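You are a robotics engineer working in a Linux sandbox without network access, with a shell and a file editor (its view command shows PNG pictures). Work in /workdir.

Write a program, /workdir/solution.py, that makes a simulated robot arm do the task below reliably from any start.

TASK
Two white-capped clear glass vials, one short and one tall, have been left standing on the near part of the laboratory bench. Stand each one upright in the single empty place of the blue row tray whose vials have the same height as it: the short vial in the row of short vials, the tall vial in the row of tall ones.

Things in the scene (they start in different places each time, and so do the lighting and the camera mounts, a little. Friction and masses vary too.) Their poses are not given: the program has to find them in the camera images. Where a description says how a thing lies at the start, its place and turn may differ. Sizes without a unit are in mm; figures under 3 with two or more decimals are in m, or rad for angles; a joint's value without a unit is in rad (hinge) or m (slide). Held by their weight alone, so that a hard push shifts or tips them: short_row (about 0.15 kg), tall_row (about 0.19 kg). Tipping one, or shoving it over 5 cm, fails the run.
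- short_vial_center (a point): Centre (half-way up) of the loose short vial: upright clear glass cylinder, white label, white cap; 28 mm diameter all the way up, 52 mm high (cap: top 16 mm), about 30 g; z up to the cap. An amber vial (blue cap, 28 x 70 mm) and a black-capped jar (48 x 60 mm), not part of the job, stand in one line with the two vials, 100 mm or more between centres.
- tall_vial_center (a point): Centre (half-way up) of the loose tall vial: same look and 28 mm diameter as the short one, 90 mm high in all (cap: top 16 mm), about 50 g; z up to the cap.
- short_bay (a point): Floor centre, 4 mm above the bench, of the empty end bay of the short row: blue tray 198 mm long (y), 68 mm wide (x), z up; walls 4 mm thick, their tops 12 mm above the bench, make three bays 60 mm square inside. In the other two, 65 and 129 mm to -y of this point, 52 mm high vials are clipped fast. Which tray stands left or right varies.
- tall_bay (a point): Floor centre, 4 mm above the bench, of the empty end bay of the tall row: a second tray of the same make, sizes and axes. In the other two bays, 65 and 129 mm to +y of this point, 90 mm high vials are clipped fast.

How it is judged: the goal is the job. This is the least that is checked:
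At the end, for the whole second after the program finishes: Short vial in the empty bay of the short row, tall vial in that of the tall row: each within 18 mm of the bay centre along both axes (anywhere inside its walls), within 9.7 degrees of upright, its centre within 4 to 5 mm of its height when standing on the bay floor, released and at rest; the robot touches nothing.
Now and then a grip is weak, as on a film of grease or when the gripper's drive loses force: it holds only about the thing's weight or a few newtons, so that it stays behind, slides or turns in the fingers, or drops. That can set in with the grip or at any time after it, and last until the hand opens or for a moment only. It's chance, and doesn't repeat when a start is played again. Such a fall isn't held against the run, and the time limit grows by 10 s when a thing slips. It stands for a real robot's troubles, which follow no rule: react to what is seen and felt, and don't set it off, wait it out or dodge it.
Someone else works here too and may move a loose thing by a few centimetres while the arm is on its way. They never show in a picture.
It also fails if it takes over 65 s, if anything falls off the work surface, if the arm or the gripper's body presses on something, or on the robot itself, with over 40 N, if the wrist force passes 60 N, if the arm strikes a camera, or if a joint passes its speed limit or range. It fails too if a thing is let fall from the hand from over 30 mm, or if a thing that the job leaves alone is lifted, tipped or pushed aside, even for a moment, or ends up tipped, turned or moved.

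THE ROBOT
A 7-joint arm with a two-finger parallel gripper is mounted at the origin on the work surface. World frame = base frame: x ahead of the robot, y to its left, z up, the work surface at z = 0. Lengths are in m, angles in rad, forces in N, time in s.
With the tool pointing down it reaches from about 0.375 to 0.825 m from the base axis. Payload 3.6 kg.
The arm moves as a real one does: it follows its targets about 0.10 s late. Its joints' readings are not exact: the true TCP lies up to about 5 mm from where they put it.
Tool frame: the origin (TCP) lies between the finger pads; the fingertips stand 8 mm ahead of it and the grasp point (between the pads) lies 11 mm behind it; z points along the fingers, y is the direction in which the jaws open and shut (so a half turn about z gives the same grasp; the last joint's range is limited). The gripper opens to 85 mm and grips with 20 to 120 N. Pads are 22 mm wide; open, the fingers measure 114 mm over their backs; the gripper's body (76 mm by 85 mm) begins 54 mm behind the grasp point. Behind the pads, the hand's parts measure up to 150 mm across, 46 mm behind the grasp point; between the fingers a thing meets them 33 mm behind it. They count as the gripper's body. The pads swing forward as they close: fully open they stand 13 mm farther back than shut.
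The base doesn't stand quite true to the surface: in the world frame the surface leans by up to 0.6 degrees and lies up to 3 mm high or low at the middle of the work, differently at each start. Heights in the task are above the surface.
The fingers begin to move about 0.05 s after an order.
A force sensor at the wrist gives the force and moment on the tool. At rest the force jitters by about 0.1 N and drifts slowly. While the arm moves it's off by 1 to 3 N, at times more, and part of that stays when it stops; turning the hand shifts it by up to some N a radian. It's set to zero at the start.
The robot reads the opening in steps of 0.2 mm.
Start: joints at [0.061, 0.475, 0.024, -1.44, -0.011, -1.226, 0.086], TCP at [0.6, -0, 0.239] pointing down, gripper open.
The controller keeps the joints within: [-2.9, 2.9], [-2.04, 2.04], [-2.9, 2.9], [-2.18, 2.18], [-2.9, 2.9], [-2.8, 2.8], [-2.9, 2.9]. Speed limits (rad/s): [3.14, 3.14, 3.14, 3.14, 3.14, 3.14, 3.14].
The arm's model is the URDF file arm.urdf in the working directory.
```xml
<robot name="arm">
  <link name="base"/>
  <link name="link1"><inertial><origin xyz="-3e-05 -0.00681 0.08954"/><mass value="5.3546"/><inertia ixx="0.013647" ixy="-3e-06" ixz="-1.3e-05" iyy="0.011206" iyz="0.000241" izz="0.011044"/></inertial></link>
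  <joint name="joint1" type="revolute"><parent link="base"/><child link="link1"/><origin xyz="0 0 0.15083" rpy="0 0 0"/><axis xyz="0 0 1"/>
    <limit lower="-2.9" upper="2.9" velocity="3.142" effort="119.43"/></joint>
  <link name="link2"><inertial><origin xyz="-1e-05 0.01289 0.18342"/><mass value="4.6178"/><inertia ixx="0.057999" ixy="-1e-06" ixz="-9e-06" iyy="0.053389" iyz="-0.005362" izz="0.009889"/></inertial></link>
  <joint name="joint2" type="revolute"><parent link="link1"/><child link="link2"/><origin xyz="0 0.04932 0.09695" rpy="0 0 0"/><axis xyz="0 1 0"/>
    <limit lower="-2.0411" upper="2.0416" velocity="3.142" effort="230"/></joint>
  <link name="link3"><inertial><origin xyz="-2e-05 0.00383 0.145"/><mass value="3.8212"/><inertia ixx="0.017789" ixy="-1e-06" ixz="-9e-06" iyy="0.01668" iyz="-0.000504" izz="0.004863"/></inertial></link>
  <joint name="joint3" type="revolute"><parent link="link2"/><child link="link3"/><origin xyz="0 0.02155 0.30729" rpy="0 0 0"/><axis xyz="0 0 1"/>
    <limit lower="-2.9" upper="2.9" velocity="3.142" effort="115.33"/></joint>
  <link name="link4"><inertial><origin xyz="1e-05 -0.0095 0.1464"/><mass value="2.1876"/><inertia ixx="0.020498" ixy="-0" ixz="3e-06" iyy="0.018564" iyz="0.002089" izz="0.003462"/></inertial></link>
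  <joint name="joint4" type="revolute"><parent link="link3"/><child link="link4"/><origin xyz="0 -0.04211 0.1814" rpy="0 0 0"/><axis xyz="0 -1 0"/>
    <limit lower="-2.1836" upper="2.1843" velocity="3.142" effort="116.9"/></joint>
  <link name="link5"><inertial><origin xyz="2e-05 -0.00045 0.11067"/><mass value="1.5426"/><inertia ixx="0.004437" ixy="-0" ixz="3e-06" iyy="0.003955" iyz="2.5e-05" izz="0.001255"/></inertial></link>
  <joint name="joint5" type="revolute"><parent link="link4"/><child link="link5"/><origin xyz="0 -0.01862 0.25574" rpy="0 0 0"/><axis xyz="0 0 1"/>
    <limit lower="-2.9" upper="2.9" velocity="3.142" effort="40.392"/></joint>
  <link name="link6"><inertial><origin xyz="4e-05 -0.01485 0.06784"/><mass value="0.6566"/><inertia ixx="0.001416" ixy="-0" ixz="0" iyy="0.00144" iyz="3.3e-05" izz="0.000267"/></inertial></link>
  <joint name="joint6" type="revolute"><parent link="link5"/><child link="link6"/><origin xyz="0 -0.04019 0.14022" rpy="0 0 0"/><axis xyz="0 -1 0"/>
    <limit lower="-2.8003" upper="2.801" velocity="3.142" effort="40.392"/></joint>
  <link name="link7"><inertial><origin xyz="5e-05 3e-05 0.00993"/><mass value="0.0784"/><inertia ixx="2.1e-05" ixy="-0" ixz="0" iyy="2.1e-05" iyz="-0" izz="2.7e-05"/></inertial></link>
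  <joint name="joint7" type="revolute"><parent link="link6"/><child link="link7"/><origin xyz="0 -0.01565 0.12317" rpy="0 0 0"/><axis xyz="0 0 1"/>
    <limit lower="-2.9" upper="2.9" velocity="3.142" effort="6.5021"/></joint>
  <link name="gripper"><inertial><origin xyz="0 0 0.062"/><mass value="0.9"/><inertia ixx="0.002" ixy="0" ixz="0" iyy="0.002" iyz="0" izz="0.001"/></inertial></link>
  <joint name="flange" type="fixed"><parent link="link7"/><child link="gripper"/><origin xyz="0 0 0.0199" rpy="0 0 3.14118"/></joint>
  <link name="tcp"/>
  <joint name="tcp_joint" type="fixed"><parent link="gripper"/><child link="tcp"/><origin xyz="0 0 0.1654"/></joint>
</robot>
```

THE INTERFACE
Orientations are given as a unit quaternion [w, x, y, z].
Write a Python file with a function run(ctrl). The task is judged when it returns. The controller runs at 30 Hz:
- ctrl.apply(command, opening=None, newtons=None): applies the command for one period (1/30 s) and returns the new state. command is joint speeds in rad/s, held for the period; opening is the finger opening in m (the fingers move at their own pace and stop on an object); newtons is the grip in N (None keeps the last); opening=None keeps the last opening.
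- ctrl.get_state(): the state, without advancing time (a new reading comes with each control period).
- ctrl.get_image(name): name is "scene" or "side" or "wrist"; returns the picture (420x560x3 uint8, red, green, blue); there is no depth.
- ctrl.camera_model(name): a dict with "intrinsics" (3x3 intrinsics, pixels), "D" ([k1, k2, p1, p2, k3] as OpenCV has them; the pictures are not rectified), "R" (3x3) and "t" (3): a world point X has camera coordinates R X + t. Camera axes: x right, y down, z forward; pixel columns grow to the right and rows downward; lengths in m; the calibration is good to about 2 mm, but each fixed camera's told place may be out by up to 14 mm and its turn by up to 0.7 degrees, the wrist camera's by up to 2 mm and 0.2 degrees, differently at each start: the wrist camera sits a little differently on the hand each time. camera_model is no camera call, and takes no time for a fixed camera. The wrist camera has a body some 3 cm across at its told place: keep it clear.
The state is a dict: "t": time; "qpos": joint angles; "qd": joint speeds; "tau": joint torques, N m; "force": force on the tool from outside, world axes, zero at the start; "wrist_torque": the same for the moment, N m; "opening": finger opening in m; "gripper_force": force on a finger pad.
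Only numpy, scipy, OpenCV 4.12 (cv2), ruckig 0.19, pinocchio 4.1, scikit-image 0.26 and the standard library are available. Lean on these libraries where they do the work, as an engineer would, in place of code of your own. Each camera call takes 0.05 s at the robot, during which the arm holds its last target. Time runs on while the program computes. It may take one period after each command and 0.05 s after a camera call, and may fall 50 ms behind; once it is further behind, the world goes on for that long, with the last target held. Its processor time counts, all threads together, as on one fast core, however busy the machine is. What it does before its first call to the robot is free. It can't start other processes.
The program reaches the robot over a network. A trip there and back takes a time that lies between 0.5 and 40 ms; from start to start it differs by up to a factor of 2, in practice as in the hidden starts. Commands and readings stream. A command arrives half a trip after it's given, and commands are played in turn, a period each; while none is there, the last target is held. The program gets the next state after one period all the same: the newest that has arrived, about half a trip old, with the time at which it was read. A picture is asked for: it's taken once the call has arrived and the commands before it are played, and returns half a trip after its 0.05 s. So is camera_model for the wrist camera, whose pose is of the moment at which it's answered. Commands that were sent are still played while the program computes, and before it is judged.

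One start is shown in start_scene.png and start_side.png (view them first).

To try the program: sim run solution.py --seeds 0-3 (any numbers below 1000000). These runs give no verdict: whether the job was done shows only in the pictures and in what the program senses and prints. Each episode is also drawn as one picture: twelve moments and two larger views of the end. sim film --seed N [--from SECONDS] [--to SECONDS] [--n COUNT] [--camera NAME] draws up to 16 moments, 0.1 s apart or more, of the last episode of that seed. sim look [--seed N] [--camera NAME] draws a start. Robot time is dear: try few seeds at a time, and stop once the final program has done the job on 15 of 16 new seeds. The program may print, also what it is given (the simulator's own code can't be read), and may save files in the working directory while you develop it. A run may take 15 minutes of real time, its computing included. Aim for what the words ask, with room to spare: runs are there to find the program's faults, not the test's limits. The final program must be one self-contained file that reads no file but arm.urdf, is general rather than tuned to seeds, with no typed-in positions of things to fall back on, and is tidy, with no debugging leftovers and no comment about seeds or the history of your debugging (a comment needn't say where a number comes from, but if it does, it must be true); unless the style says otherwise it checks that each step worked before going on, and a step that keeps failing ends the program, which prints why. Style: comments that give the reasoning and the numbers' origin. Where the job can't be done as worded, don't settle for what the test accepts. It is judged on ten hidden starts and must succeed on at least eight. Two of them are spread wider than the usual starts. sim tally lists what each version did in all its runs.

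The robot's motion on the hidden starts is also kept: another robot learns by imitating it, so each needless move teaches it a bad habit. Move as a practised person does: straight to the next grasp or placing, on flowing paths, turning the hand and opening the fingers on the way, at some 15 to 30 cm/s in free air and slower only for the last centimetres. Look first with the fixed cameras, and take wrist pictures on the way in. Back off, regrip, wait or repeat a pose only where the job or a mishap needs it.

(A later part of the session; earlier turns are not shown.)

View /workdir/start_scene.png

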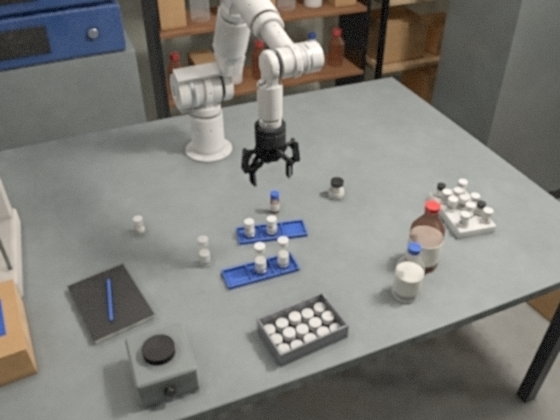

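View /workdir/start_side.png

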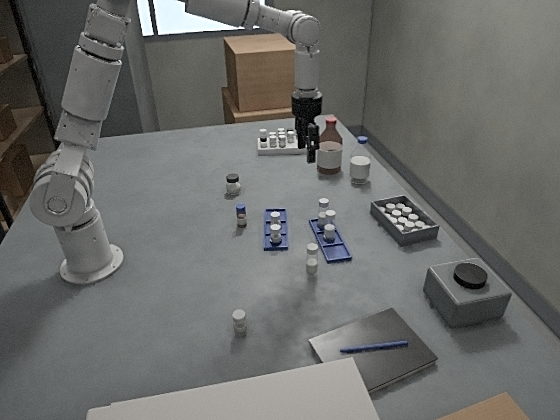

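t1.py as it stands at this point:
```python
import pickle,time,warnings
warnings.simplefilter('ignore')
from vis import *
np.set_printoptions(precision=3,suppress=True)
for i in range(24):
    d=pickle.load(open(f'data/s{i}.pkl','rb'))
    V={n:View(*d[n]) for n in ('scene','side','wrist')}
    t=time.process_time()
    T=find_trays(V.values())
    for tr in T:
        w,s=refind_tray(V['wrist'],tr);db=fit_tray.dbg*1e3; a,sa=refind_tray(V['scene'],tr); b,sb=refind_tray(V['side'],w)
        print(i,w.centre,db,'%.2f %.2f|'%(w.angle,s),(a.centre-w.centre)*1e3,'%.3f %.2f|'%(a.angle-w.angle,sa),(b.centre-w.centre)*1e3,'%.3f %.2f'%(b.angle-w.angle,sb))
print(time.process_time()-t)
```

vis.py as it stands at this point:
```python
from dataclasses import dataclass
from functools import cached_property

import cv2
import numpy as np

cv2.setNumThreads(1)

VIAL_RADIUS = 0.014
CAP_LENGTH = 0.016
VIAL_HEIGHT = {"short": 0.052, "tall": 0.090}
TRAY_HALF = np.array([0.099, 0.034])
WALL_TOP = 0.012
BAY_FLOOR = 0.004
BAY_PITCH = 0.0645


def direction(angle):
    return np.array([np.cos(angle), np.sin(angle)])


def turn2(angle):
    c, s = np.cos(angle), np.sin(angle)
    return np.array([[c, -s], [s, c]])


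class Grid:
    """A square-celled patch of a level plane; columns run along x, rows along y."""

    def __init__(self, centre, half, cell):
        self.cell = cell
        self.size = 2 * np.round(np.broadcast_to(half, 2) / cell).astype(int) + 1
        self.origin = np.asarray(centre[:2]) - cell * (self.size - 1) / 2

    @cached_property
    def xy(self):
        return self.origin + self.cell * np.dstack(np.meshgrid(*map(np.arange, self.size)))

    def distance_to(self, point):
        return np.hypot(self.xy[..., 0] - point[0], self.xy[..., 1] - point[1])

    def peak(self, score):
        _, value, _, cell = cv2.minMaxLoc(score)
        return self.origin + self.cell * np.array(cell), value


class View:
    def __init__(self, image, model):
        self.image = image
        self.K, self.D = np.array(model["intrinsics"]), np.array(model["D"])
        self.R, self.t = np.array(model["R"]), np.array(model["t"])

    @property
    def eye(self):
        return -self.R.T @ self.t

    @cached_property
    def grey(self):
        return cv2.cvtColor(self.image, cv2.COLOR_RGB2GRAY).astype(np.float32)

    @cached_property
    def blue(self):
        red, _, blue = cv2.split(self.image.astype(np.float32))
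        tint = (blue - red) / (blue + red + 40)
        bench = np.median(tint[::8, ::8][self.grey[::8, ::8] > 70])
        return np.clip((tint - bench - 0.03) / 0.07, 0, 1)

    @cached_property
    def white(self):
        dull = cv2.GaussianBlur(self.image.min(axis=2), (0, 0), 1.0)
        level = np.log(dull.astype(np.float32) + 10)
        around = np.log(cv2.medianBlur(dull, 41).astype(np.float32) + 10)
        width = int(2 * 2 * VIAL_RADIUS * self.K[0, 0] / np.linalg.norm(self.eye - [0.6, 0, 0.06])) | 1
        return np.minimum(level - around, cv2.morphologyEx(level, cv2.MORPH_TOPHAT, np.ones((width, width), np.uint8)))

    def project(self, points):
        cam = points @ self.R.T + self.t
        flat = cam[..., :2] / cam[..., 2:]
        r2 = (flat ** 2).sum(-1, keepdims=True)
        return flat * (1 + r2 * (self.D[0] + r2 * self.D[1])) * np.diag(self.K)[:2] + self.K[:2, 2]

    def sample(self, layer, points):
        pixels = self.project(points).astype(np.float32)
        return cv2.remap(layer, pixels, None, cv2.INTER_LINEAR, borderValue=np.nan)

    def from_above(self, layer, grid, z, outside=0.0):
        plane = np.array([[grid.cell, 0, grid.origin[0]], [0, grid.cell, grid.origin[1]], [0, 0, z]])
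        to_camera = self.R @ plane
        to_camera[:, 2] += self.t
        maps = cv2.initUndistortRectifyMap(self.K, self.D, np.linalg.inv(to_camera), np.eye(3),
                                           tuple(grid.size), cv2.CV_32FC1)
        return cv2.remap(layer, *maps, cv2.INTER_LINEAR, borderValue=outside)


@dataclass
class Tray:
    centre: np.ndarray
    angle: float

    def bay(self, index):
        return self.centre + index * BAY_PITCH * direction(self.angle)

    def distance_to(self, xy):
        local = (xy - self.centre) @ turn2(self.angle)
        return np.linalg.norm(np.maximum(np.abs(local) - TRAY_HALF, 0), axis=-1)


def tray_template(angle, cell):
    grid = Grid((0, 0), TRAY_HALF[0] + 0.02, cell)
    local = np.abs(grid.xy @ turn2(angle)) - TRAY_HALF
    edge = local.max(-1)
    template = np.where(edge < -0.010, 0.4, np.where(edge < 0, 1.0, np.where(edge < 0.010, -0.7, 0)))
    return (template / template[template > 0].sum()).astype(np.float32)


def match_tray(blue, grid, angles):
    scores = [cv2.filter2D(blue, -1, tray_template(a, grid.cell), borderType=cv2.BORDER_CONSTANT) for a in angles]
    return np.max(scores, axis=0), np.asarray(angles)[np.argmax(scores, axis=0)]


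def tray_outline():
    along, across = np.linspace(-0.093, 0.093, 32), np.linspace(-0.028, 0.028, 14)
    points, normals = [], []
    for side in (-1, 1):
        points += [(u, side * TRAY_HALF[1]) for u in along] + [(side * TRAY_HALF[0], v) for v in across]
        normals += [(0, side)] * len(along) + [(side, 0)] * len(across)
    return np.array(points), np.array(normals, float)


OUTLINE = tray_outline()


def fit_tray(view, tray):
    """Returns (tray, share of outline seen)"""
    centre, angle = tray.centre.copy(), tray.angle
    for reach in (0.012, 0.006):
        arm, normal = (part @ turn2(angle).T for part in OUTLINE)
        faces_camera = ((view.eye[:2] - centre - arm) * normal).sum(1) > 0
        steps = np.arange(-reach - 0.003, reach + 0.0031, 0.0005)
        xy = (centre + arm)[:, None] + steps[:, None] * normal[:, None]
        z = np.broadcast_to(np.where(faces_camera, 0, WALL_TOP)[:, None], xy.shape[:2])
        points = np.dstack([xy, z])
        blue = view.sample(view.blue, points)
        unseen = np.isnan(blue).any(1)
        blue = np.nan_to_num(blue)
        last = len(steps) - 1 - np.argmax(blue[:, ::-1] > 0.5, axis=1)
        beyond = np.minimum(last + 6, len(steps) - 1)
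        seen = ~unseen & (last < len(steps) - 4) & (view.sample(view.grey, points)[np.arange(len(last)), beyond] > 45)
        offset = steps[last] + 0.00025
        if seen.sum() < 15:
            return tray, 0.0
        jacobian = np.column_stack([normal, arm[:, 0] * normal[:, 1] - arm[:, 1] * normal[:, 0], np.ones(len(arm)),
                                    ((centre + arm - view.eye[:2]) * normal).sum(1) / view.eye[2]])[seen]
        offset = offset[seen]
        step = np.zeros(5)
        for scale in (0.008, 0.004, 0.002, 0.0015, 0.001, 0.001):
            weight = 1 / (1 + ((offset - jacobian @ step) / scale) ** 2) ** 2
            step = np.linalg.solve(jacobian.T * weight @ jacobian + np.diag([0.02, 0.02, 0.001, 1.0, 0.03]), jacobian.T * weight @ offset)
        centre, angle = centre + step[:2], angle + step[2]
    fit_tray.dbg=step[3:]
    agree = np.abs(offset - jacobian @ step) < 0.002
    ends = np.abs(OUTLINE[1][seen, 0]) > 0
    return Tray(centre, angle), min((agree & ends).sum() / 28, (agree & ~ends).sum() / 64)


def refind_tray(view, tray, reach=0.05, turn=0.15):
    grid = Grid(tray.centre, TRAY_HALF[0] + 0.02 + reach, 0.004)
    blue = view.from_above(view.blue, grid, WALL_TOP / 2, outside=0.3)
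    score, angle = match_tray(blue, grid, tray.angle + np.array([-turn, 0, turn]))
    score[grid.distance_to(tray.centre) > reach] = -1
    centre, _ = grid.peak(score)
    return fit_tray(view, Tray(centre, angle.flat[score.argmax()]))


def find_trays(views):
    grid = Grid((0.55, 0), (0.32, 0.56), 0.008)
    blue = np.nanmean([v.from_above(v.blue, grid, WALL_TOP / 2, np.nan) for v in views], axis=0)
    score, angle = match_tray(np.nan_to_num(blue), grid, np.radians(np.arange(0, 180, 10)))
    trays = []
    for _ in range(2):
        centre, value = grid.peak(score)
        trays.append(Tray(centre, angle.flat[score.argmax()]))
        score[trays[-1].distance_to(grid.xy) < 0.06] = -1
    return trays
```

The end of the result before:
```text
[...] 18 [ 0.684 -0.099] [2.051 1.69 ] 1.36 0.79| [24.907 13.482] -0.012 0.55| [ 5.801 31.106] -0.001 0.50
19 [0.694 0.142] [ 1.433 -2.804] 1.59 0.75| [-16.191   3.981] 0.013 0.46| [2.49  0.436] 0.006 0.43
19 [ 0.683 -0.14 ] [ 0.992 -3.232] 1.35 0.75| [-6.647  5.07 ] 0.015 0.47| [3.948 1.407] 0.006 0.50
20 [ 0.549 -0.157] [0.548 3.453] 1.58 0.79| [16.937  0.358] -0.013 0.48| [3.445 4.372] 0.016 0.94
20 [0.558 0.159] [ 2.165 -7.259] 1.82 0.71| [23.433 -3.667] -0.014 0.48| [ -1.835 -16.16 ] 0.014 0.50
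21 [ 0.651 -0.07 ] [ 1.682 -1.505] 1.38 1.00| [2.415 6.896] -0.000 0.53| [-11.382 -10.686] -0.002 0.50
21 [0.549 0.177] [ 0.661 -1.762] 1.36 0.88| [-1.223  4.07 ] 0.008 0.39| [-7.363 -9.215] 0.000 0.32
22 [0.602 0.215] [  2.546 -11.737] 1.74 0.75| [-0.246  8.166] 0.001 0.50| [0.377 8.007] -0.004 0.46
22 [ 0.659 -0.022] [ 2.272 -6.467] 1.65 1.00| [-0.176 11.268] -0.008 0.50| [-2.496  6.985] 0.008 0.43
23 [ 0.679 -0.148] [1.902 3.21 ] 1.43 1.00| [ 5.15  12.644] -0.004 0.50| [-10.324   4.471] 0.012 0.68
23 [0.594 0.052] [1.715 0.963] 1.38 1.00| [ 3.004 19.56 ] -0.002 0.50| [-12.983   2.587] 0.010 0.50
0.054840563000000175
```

```bash
cd /workdir; python - <<'E'
s=open('vis.py').read()
a=s.index("        red, _, blue = cv2.split");b=s.index("    @cached_property\n    def white")
s=s[:a]+"""        red, _, blue = cv2.split(self.image.astype(np.float32))
        tint = (blue - red) / (blue + red + 100)
        return tint - np.median(tint[::8, ::8][self.grey[::8, ::8] > 70])

"""+s[b:]
s=s.replace("blue[:, ::-1] > 0.5, axis=1)","blue[:, ::-1] > np.maximum(0.45 * blue.max(1, keepdims=True), 0.03), axis=1)")
s=s.replace("""((centre + arm - view.eye[:2]) * normal).sum(1) / view.eye[2]])""","(arm * normal).sum(1)])")
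s=s.replace("[0.02, 0.02, 0.001, 1.0, 0.03]","[0.02, 0.02, 0.001, 2.0, 0.005]")
s=s.replace("    scores = [cv2","    blue = np.clip((blue - 0.02) / 0.06, 0, 1)\n    scores = [cv2").replace("outside=0.3","outside=0.04")
open('vis.py','w').write(s)
E
python t1.py
```

```text
0 [0.694 0.16 ] [  0.647 -24.96 ] 1.53 0.82| [14.225  1.176] 0.002 0.78| [  0.614 -18.228] -0.009 0.61
0 [ 0.688 -0.127] [  1.297 -23.107] 1.79 0.75| [15.718 -0.134] 0.005 0.80| [ -1.748 -19.322] -0.000 0.70
1 [ 0.625 -0.039] [ 0.064 -5.201] 1.69 0.89| [-25.707  16.381] 0.007 0.75| [-4.525  0.739] -0.007 0.75
1 [0.519 0.21 ] [-1.689  4.248] 1.33 0.83| [-30.38   26.614] 0.013 0.81| [-1.569  7.153] -0.007 0.64
2 [ 0.596 -0.136] [  0.219 -21.718] 1.35 1.00| [ 3.187 15.122] 0.020 0.86| [12.571 12.804] 0.003 0.61
2 [0.629 0.207] [ -0.913 -19.213] 1.36 0.94| [-3.696 22.414] 0.027 0.81| [12.901 24.935] 0.005 0.64
3 [ 0.665 -0.214] [  0.233 -22.411] 1.46 0.64| [ -2.147 -10.208] 0.008 0.91| [-3.576  3.246] -0.001 0.80
3 [0.548 0.196] [ -1.263 -13.006] 1.34 0.73| [-9.239 -0.365] 0.014 0.77| [-5.032 25.742] 0.008 0.71
4 [ 0.546 -0.093] [-0.992 -2.672] 1.61 0.82| [13.082 -3.94 ] 0.000 0.80| [ 1.53  -9.596] 0.004 0.73
4 [0.637 0.205] [ -0.438 -11.33 ] 1.40 0.79| [11.156 -3.14 ] 0.005 0.81| [  2.432 -13.804] 0.002 0.79
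5 [ 0.552 -0.107] [-0.454  1.667] 1.41 0.78| [-27.136   4.368] 0.013 0.75| [-4.547  1.241] 0.005 0.68
5 [0.562 0.13 ] [-0.591 -5.803] 1.36 0.89| [-26.501  11.321] 0.009 0.80| [-5.612  4.577] 0.002 0.82
6 [0.625 0.246] [  0.012 -13.413] 1.51 0.82| [1.924 4.066] -0.000 0.78| [14.231 23.043] -0.027 0.71
6 [ 0.575 -0.078] [-0.732  1.624] 1.49 0.80| [3.929 1.439] 0.015 0.80| [10.479 20.909] -0.007 0.64
7 [ 0.686 -0.1  ] [  0.721 -16.12 ] 1.44 0.79| [-12.167  15.659] 0.002 0.84| [-4.204 14.573] -0.002 0.80
7 [0.499 0.235] [ 0.089 -7.213] 1.74 0.71| [-14.361  25.381] -0.004 0.68| [-6.284 19.368] -0.010 0.64
8 [ 0.526 -0.042] [-1.364 -5.854] 1.51 0.80| [31.485 -6.4  ] -0.027 0.80| [ -0.795 -16.436] -0.009 0.64
8 [0.596 0.21 ] [  0.238 -23.807] 1.71 1.00| [33.901 -6.952] -0.012 0.70| [ -1.067 -18.17 ] -0.005 0.62
9 [ 0.536 -0.023] [-0.583  0.845] 1.71 0.91| [-5.698 12.754] 0.015 0.81| [-10.478   6.669] 0.004 0.78
9 [0.7  0.03] [ 0.182 -9.172] 1.78 0.79| [-3.842 12.68 ] 0.010 0.75| [-13.075   6.314] 0.001 0.68
10 [0.654 0.098] [  0.006 -12.742] 1.39 0.96| [ 7.781 21.694] -0.003 0.81| [ 2.835 32.507] -0.000 0.93
10 [ 0.531 -0.172] [ -0.67  -18.348] 1.74 0.80| [ 7.306 17.452] 0.004 0.80| [-0.836 25.978] -0.004 0.68
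11 [ 0.68  -0.199] [  0.144 -15.074] 1.39 1.00| [ -6.498 -10.102] 0.011 0.84| [10.052 12.116] 0.009 0.64
11 [0.482 0.058] [ -1.194 -15.653] 1.33 0.78| [ -9.773 -10.041] 0.027 0.83| [ 1.185 14.148] 0.011 0.92
12 [ 0.492 -0.023] [-1.409  8.397] 1.45 0.84| [5.764 6.652] -0.006 0.84| [-4.95   9.819] 0.003 0.88
12 [0.526 0.208] [-0.904 -4.743] 1.32 0.75| [6.469 7.5  ] -0.017 0.81| [-5.087 13.512] -0.001 0.57
13 [ 0.661 -0.134] [  0.656 -16.158] 1.41 0.71| [18.446  1.095] -0.010 0.88| [-9.077 16.102] 0.012 0.86
13 [0.488 0.264] [-0.826 -7.548] 1.38 0.82| [26.901 -4.987] -0.003 0.80| [-17.733  10.38 ] 0.013 0.46
14 [0.673 0.179] [  1.079 -24.718] 1.68 0.82| [-5.595 17.122] 0.014 0.71| [-8.078 -8.779] 0.010 0.71
14 [ 0.697 -0.091] [ 0.799 -4.82 ] 1.75 0.82| [-2.516 13.225] 0.011 0.78| [-4.973 -5.043] 0.015 0.70
15 [ 0.58  -0.166] [  0.164 -23.753] 1.50 0.83| [11.837  5.452] -0.019 0.81| [-4.814 -6.177] -0.013 0.71
15 [0.566 0.083] [-0.115 -7.801] 1.34 0.97| [9.543 8.059] 0.027 0.77| [-1.017  4.654] -0.006 0.50
16 [ 0.632 -0.159] [ -0.014 -13.003] 1.62 0.84| [9.23  1.906] 0.018 0.80| [-8.793  1.519] 0.004 0.64
16 [0.517 0.08 ] [ -0.684 -11.361] 1.50 0.69| [5.261 3.805] 0.024 0.80| [-8.965  9.102] 0.006 0.57
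17 [ 0.511 -0.121] [-0.753 15.751] 1.49 0.75| [16.788 18.389] -0.002 0.91| [7.914 3.462] 0.005 0.93
17 [0.652 0.02 ] [ 0.865 -6.472] 1.75 0.75| [15.113 15.74 ] -0.004 0.79| [6.711 3.885] 0.007 0.68
18 [0.638 0.233] [ 0.514 -8.755] 1.61 0.79| [19.794 14.53 ] -0.007 0.77| [ 4.826 36.203] 0.003 0.57
18 [ 0.685 -0.099] [ 0.536 -2.703] 1.36 0.82| [17.63 15.4 ] -0.002 0.86| [ 7.604 35.43 ] 0.001 0.46
19 [0.694 0.141] [  0.265 -14.628] 1.59 0.79| [-19.131  10.218] 0.012 0.78| [5.044 9.414] 0.000 0.71
19 [ 0.683 -0.138] [  0.329 -22.05 ] 1.34 0.75| [-15.262   5.302] 0.023 0.88| [7.284 5.029] 0.011 0.96
20 [ 0.549 -0.157] [-1.592  7.22 ] 1.58 0.75| [9.515 1.165] -0.012 0.83| [ 1.219 -5.907] 0.017 0.86
20 [0.561 0.156] [  0.333 -15.146] 1.82 0.75| [16.416  0.849] -0.030 0.71| [ -1.672 -10.037] 0.012 0.61
21 [ 0.651 -0.07 ] [ 0.272 -8.535] 1.38 0.98| [-4.513  5.524] -0.005 0.81| [-10.684 -10.47 ] -0.011 0.71
21 [0.55  0.176] [-0.628 -9.717] 1.36 0.88| [-5.474 10.853] 0.017 0.84| [-8.237 -7.159] -0.005 0.71
22 [ 0.659 -0.022] [  0.717 -24.268] 1.65 0.98| [-8.455 13.364] 0.001 0.75| [-1.112 12.564] -0.003 0.69
22 [0.604 0.208] [  0.283 -29.227] 1.74 0.75| [-8.875 18.777] 0.001 0.75| [-0.848 22.399] -0.003 0.71
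23 [ 0.678 -0.149] [0.388 0.974] 1.43 1.00| [-2.807 15.34 ] -0.006 0.84| [-11.435   2.293] 0.003 0.68
23 [0.593 0.052] [ 0.13  -7.539] 1.37 0.96| [-0.429 15.494] 0.012 0.71| [-12.169   5.314] 0.011 0.79
0.062106181999999954
```

```bash
cd /workdir; cat >> vis.py <<'E'


BENCH = Grid((0.55, 0), (0.27, 0.50), 0.004)


def evidence(views, layer, grid, z, slack=0.006):
    out = []
    size = 2 * round(slack / grid.cell) + 1
    for view in views:
        plane = view.from_above(layer(view), grid, z)
        plane = cv2.GaussianBlur(plane, (0, 0), 0.005 / grid.cell)
        out.append(cv2.dilate(plane, cv2.getStructuringElement(cv2.MORPH_ELLIPSE, (size, size))))
    return np.array(out)
E
cat > t3.py <<'E'
import pickle,time,warnings,sys
warnings.simplefilter('ignore')
from vis import *
np.set_printoptions(precision=3,suppress=True)
rows=[]
for i in [5,8,11,3,6,2]:
    d=pickle.load(open(f'data/s{i}.pkl','rb'))
    V={n:View(*d[n]) for n in ('scene','side','wrist')}
    T=[refind_tray(V['wrist'],tr)[0] for tr in find_trays(V.values())]
    for n in('scene','side'):
        sh=np.mean([refind_tray(V[n],w)[0].centre-w.centre for w in T],0)
        V[n].t=V[n].t+V[n].R@np.r_[sh,0]
    r=[]
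    for z in (.05,.088):
        e=evidence([V['scene'],V['side']],lambda v:v.white,BENCH,z)
        e=np.clip(e/.3,0,1)
        r+=[np.dstack([e[0],e[1],e[1]]),np.dstack([np.sqrt(e[0]*e[1])]*3)]
    rows.append(np.hstack([x.transpose(1,0,2)[::-1,::-1] for x in r]))
cv2.imwrite('pics/z.png',cv2.resize(np.vstack(rows)[...,::-1]*255,None,fx=2,fy=2))
E
python t3.py
```

View /workdir/pics/z.png

```text
[ WARN:0@0.756] global loadsave.cpp:1063 imwrite_ Unsupported depth image for selected encoder is fallbacked to CV_8U.
```

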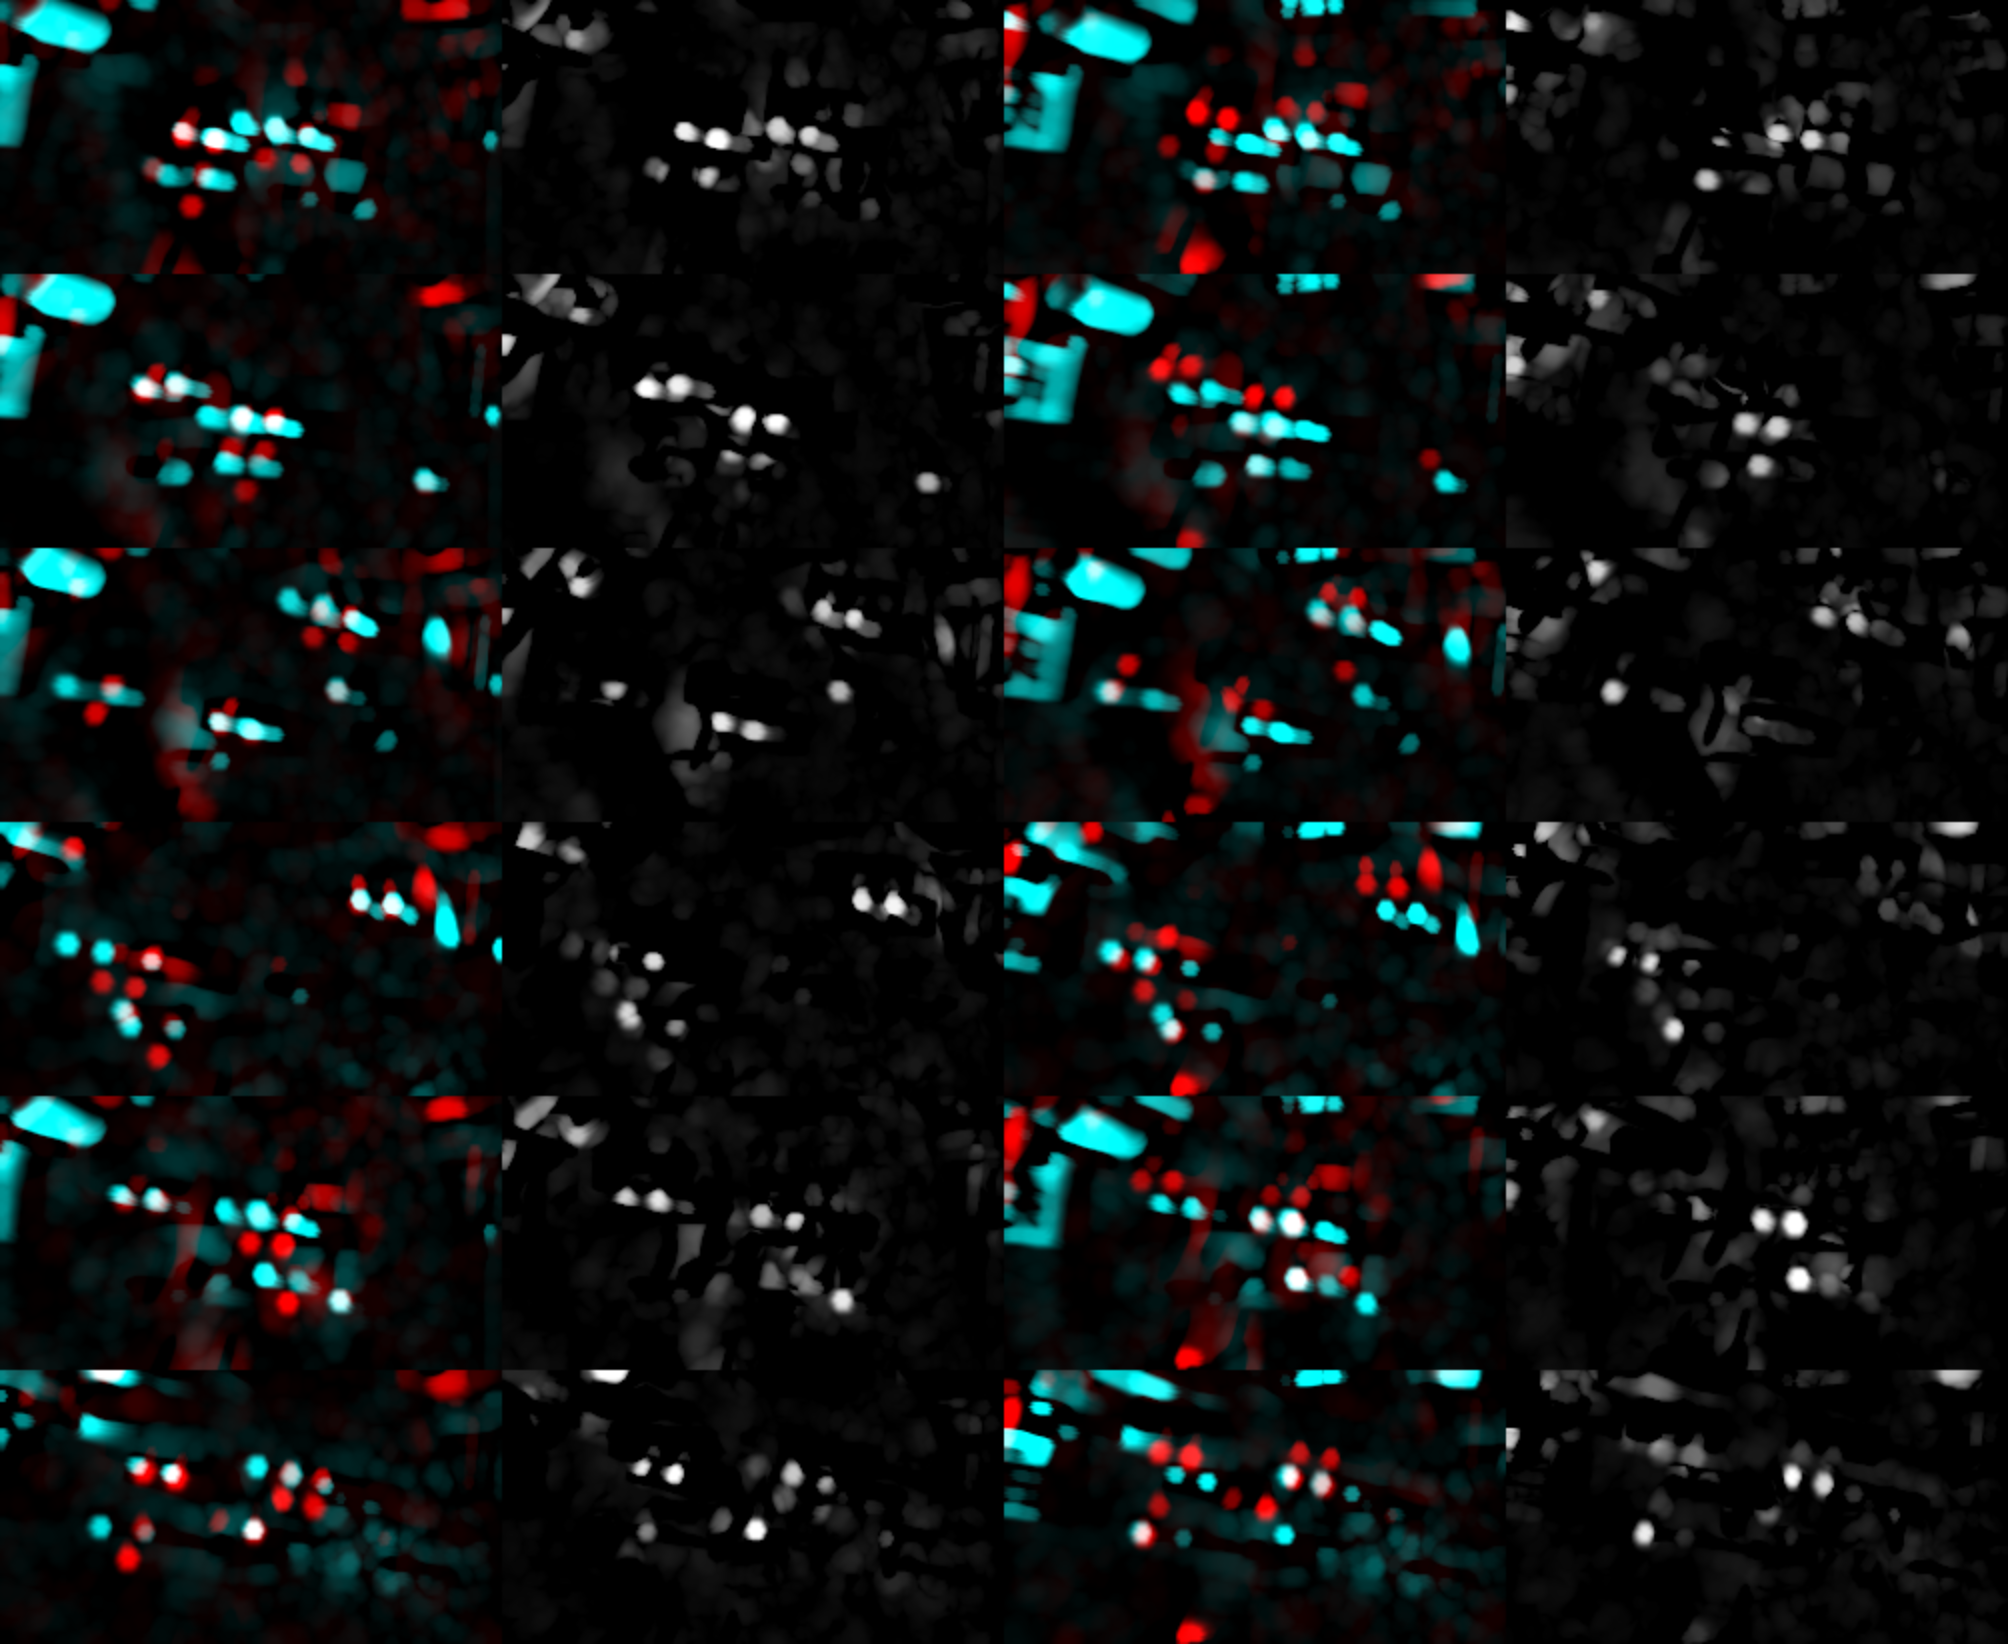

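```bash
cd /workdir; python - <<'E'
s=open('vis.py').read()
s=s[:s.index("BENCH = ")]
s+='''
BENCH = Grid((0.55, 0), (0.27, 0.50), 0.0025)


def roundness(plane, cell, radius=VIAL_RADIUS):
    plane = cv2.GaussianBlur(plane, (0, 0), 0.8)
    gx, gy = (cv2.Sobel(plane, -1, *order, scale=0.125) for order in ((1, 0), (0, 1)))
    norm = cv2.magnitude(gx, gy) + 2.0
    ring = Grid((0, 0), radius + 2 * cell, cell)
    r = np.maximum(ring.distance_to((0, 0)), 1e-6)
    weight = np.exp(-0.5 * ((r - radius) / (0.8 * cell)) ** 2)
    inward = (-ring.xy * (weight / r / weight.sum())[..., None]).astype(np.float32)
    return cv2.filter2D(gx / norm, -1, inward[..., 0]) + cv2.filter2D(gy / norm, -1, inward[..., 1])


def cap_evidence(view, grid, z):
    ring = roundness(view.from_above(view.grey, grid, z), grid.cell)
    white = cv2.GaussianBlur(view.from_above(view.white, grid, z), (0, 0), 0.005 / grid.cell)
    score = np.clip(ring, 0, 1) * np.sqrt(np.clip(white / 0.15, 0, 1))
    size = 2 * round(0.008 / grid.cell) + 1
    score = cv2.dilate(score, cv2.getStructuringElement(cv2.MORPH_ELLIPSE, (size, size)))
    return cv2.GaussianBlur(score, (0, 0), 0.004 / grid.cell)
'''
open('vis.py','w').write(s)
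E
cat > t3.py <<'E'
import pickle,time,warnings,sys,glob
warnings.simplefilter('ignore')
from vis import *
np.set_printoptions(precision=2,suppress=True)
ims=[]
for i in range(len(glob.glob('data/s*.pkl'))):
    d=pickle.load(open(f'data/s{i}.pkl','rb'))
    t=time.process_time()
    V={n:View(*d[n]) for n in ('scene','side','wrist')}
    T=[refind_tray(V['wrist'],tr)[0] for tr in find_trays(V.values())]
    for n in('scene','side'):
        sh=np.mean([refind_tray(V[n],w)[0].centre-w.centre for w in T],0)
        V[n].t=V[n].t+V[n].R@np.r_[sh,0]
    free=np.ones(BENCH.xy.shape[:2],bool)
    for tr in T: free&=tr.distance_to(BENCH.xy)>0.012
    im=V['scene'].image.copy()
    for k in('tall','short'):
        z=VIAL_HEIGHT[k]-.001
        E=[cap_evidence(v,BENCH,z) for v in V.values()]
        sc=np.sqrt((E[0]+.03)*(E[1]+.03))*free
        out=[]
        for j in range(3):
            p,v=BENCH.peak(sc); a=sc.argmax(); out.append(f'{p} {v:.2f} {np.array([e.flat[a] for e in E])}')
            if j==0:
                best=p; cv2.circle(im,tuple(V['scene'].project(np.r_[p,z]).round().astype(int)),7,(255,0,0) if k=='tall' else (0,255,0))
            sc[BENCH.distance_to(p)<.04]=0
        free&=BENCH.distance_to(best)>.06
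        print(i,k.ljust(5),' | '.join(out))
    ims.append(cv2.resize(im[150:310,110:400,::-1],None,fx=1.6,fy=1.6))
print(time.process_time()-t)
cv2.imwrite('pics/z.png',np.vstack([np.hstack(ims[r:r+4]) for r in range(0,len(ims),4)]))
E
python t3.py
```

View /workdir/pics/z.png

```text
0 tall  [ 0.54 -0.33] 0.88 [0.86 0.83 0.  ] | [0.79 0.47] 0.53 [0.59 0.43 0.  ] | [0.7  0.49] 0.41 [0.43 0.34 0.  ]
0 short [ 0.49 -0.02] 0.89 [0.85 0.88 0.84] | [0.76 0.35] 0.42 [0.35 0.43 0.  ] | [0.78 0.44] 0.39 [0.28 0.45 0.  ]
1 tall  [0.42 0.08] 0.87 [0.82 0.86 0.7 ] | [0.69 0.48] 0.59 [0.61 0.51 0.  ] | [0.48 0.05] 0.49 [0.6  0.36 0.  ]
1 short [ 0.52 -0.22] 0.87 [0.84 0.84 0.8 ] | [0.78 0.46] 0.56 [0.51 0.55 0.  ] | [0.76 0.36] 0.39 [0.41 0.32 0.  ]
2 tall  [0.5  0.22] 0.90 [0.86 0.87 0.8 ] | [0.69 0.49] 0.50 [0.4  0.57 0.  ] | [0.68 0.2 ] 0.39 [0.61 0.2  0.05]
2 short [ 0.5  -0.01] 0.92 [0.88 0.9  0.85] | [0.52 0.06] 0.40 [0.63 0.22 0.32] | [0.81 0.28] 0.38 [0.34 0.36 0.  ]
3 tall  [0.41 0.16] 0.89 [0.86 0.85 0.28] | [0.81 0.43] 0.49 [0.46 0.46 0.  ] | [0.77 0.47] 0.39 [0.53 0.24 0.  ]
3 short [0.45 0.25] 0.86 [0.83 0.83 0.57] | [0.78 0.46] 0.53 [0.49 0.51 0.  ] | [0.76 0.36] 0.42 [0.55 0.27 0.  ]
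4 tall  [0.4  0.16] 0.82 [0.76 0.82 0.28] | [0.72 0.49] 0.66 [0.56 0.7  0.  ] | [ 0.59 -0.33] 0.56 [0.54 0.52 0.  ]
4 short [ 0.54 -0.31] 0.82 [0.81 0.77 0.66] | [ 0.59 -0.31] 0.46 [0.4  0.45 0.01] | [ 0.56 -0.35] 0.44 [0.26 0.64 0.  ]
5 tall  [0.47 0.1 ] 0.84 [0.83 0.79 0.02] | [ 0.6  -0.12] 0.43 [0.8  0.19 0.  ] | [0.78 0.49] 0.39 [0.39 0.34 0.  ]
5 short [0.49 0.2 ] 0.60 [0.78 0.42 0.71] | [ 0.49 -0.1 ] 0.44 [0.79 0.2  0.1 ] | [0.75 0.35] 0.40 [0.36 0.38 0.  ]
6 tall  [ 0.46 -0.08] 0.90 [0.87 0.88 0.8 ] | [0.64 0.49] 0.47 [0.35 0.56 0.  ] | [0.6  0.12] 0.45 [0.24 0.7  0.03]
6 short [ 0.42 -0.18] 0.88 [0.85 0.84 0.01] | [0.75 0.35] 0.47 [0.44 0.44 0.  ] | [0.77 0.46] 0.45 [0.3  0.56 0.  ]
7 tall  [ 0.35 -0.25] 0.84 [0.76 0.87 0.3 ] | [ 0.72 -0.18] 0.36 [0.77 0.13 0.02] | [ 0.73 -0.12] 0.32 [0.71 0.11 0.06]
7 short [0.51 0.01] 0.85 [0.79 0.86 0.8 ] | [0.45 0.28] 0.37 [0.75 0.15 0.05] | [0.8  0.42] 0.31 [0.33 0.23 0.  ]
8 tall  [ 0.44 -0.  ] 0.84 [0.82 0.81 0.8 ] | [0.64 0.48] 0.66 [0.62 0.65 0.  ] | [0.68 0.5 ] 0.45 [0.48 0.36 0.  ]
8 short [ 0.41 -0.35] 0.84 [0.84 0.79 0.71] | [0.75 0.34] 0.41 [0.4  0.36 0.  ] | [0.47 0.05] 0.39 [0.47 0.27 0.08]
9 tall  [0.4  0.24] 0.87 [0.83 0.84 0.04] | [0.66 0.47] 0.53 [0.54 0.45 0.  ] | [0.78 0.47] 0.51 [0.47 0.49 0.  ]
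9 short [ 0.53 -0.32] 0.87 [0.85 0.83 0.73] | [0.78 0.45] 0.42 [0.49 0.31 0.  ] | [0.76 0.35] 0.38 [0.49 0.25 0.  ]
10 tall  [ 0.42 -0.06] 0.86 [0.82 0.84 0.83] | [0.78 0.47] 0.49 [0.51 0.41 0.  ] | [0.79 0.43] 0.30 [0.36 0.21 0.  ]
10 short [0.54 0.12] 0.88 [0.86 0.83 0.8 ] | [0.78 0.46] 0.52 [0.46 0.52 0.  ] | [0.76 0.35] 0.43 [0.52 0.31 0.  ]
11 tall  [0.54 0.29] 0.84 [0.81 0.81 0.43] | [0.78 0.33] 0.46 [0.51 0.36 0.  ] | [0.67 0.49] 0.45 [0.43 0.41 0.  ]
11 short [ 0.54 -0.17] 0.85 [0.84 0.81 0.82] | [0.74 0.34] 0.50 [0.55 0.41 0.  ] | [ 0.65 -0.38] 0.32 [0.24 0.36 0.  ]
12 tall  [ 0.57 -0.17] 0.86 [0.83 0.82 0.78] | [0.7  0.48] 0.50 [0.51 0.43 0.  ] | [0.81 0.41] 0.45 [0.44 0.41 0.  ]
12 short [ 0.53 -0.25] 0.88 [0.84 0.86 0.82] | [0.49 0.23] 0.43 [0.8  0.19 0.13] | [0.79 0.44] 0.41 [0.35 0.41 0.  ]
13 tall  [ 0.47 -0.11] 0.78 [0.76 0.74 0.7 ] | [0.64 0.49] 0.61 [0.56 0.6  0.  ] | [0.8  0.42] 0.51 [0.47 0.48 0.  ]
13 short [ 0.4  -0.36] 0.87 [0.84 0.83 0.52] | [0.79 0.35] 0.45 [0.63 0.28 0.  ] | [0.8  0.31] 0.37 [0.38 0.31 0.  ]
14 tall  [0.5  0.05] 0.86 [0.82 0.84 0.8 ] | [ 0.66 -0.18] 0.58 [0.53 0.56 0.01] | [0.64 0.5 ] 0.49 [0.45 0.48 0.  ]
14 short [ 0.57 -0.16] 0.85 [0.8  0.84 0.83] | [0.8  0.36] 0.42 [0.5 0.3 0. ] | [0.8  0.41] 0.39 [0.4  0.33 0.  ]
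15 tall  [0.44 0.12] 0.86 [0.79 0.87 0.  ] | [0.64 0.49] 0.52 [0.41 0.59 0.  ] | [0.78 0.32] 0.43 [0.45 0.36 0.  ]
15 short [ 0.41 -0.15] 0.89 [0.85 0.86 0.41] | [0.8  0.32] 0.44 [0.51 0.32 0.  ] | [ 0.5 -0.2] 0.39 [0.76 0.17 0.04]
16 tall  [ 0.51 -0.06] 0.83 [0.83 0.77 0.81] | [0.67 0.47] 0.62 [0.59 0.6  0.  ] | [0.8  0.43] 0.46 [0.47 0.39 0.  ]
16 short [ 0.45 -0.32] 0.86 [0.82 0.84 0.77] | [0.77 0.46] 0.55 [0.52 0.52 0.  ] | [0.76 0.36] 0.55 [0.66 0.41 0.  ]
17 tall  [0.55 0.16] 0.83 [0.82 0.78 0.81] | [0.64 0.48] 0.52 [0.54 0.44 0.  ] | [0.78 0.32] 0.45 [0.52 0.34 0.  ]
17 short [0.48 0.31] 0.85 [0.83 0.82 0.8 ] | [0.79 0.31] 0.43 [0.46 0.34 0.  ] | [0.79 0.43] 0.42 [0.33 0.48 0.  ]
18 tall  [ 0.32 -0.34] 0.65 [0.61 0.64 0.41] | [ 0.64 -0.21] 0.53 [0.41 0.61 0.  ] | [ 0.81 -0.16] 0.51 [0.35 0.66 0.  ]
18 short [0.44 0.03] 0.79 [0.77 0.76 0.84] | [0.75 0.35] 0.43 [0.38 0.42 0.  ] | [ 0.65 -0.21] 0.37 [0.16 0.67 0.01]
19 tall  [ 0.46 -0.18] 0.88 [0.86 0.84 0.3 ] | [0.69 0.49] 0.47 [0.44 0.44 0.  ] | [0.78 0.33] 0.46 [0.46 0.4  0.  ]
19 short [0.49 0.08] 0.88 [0.85 0.85 0.83] | [0.78 0.46] 0.42 [0.29 0.53 0.  ] | [0.8  0.32] 0.41 [0.58 0.24 0.  ]
20 tall  [0.47 0.11] 0.89 [0.86 0.86 0.07] | [0.52 0.09] 0.64 [0.75 0.49 0.07] | [0.64 0.49] 0.57 [0.5  0.58 0.  ]
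20 short [ 0.47 -0.06] 0.86 [0.86 0.8  0.81] | [0.42 0.15] 0.66 [0.63 0.64 0.  ] | [0.48 0.19] 0.52 [0.42 0.58 0.04]
21 tall  [0.49 0.  ] 0.78 [0.71 0.79 0.75] | [0.71 0.49] 0.45 [0.3  0.57 0.  ] | [0.78 0.4 ] 0.40 [0.29 0.47 0.  ]
21 short [ 0.48 -0.29] 0.82 [0.76 0.81 0.74] | [0.8 0.4] 0.35 [0.3  0.34 0.  ] | [ 0.59 -0.06] 0.27 [0.71 0.07 0.12]
22 tall  [ 0.45 -0.17] 0.75 [0.68 0.77 0.  ] | [0.67 0.49] 0.37 [0.22 0.51 0.  ] | [0.68 0.23] 0.34 [0.38 0.25 0.  ]
22 short [0.49 0.05] 0.88 [0.82 0.89 0.8 ] | [0.81 0.41] 0.34 [0.32 0.29 0.  ] | [0.54 0.04] 0.32 [0.66 0.12 0.01]
23 tall  [0.4  0.15] 0.71 [0.8  0.58 0.14] | [0.48 0.11] 0.57 [0.39 0.75 0.08] | [0.7  0.49] 0.46 [0.37 0.48 0.  ]
23 short [0.49 0.17] 0.85 [0.78 0.86 0.82] | [0.8 0.4] 0.42 [0.4  0.38 0.  ] | [0.72 0.43] 0.42 [0.25 0.58 0.  ]
0.17277416000000034
```

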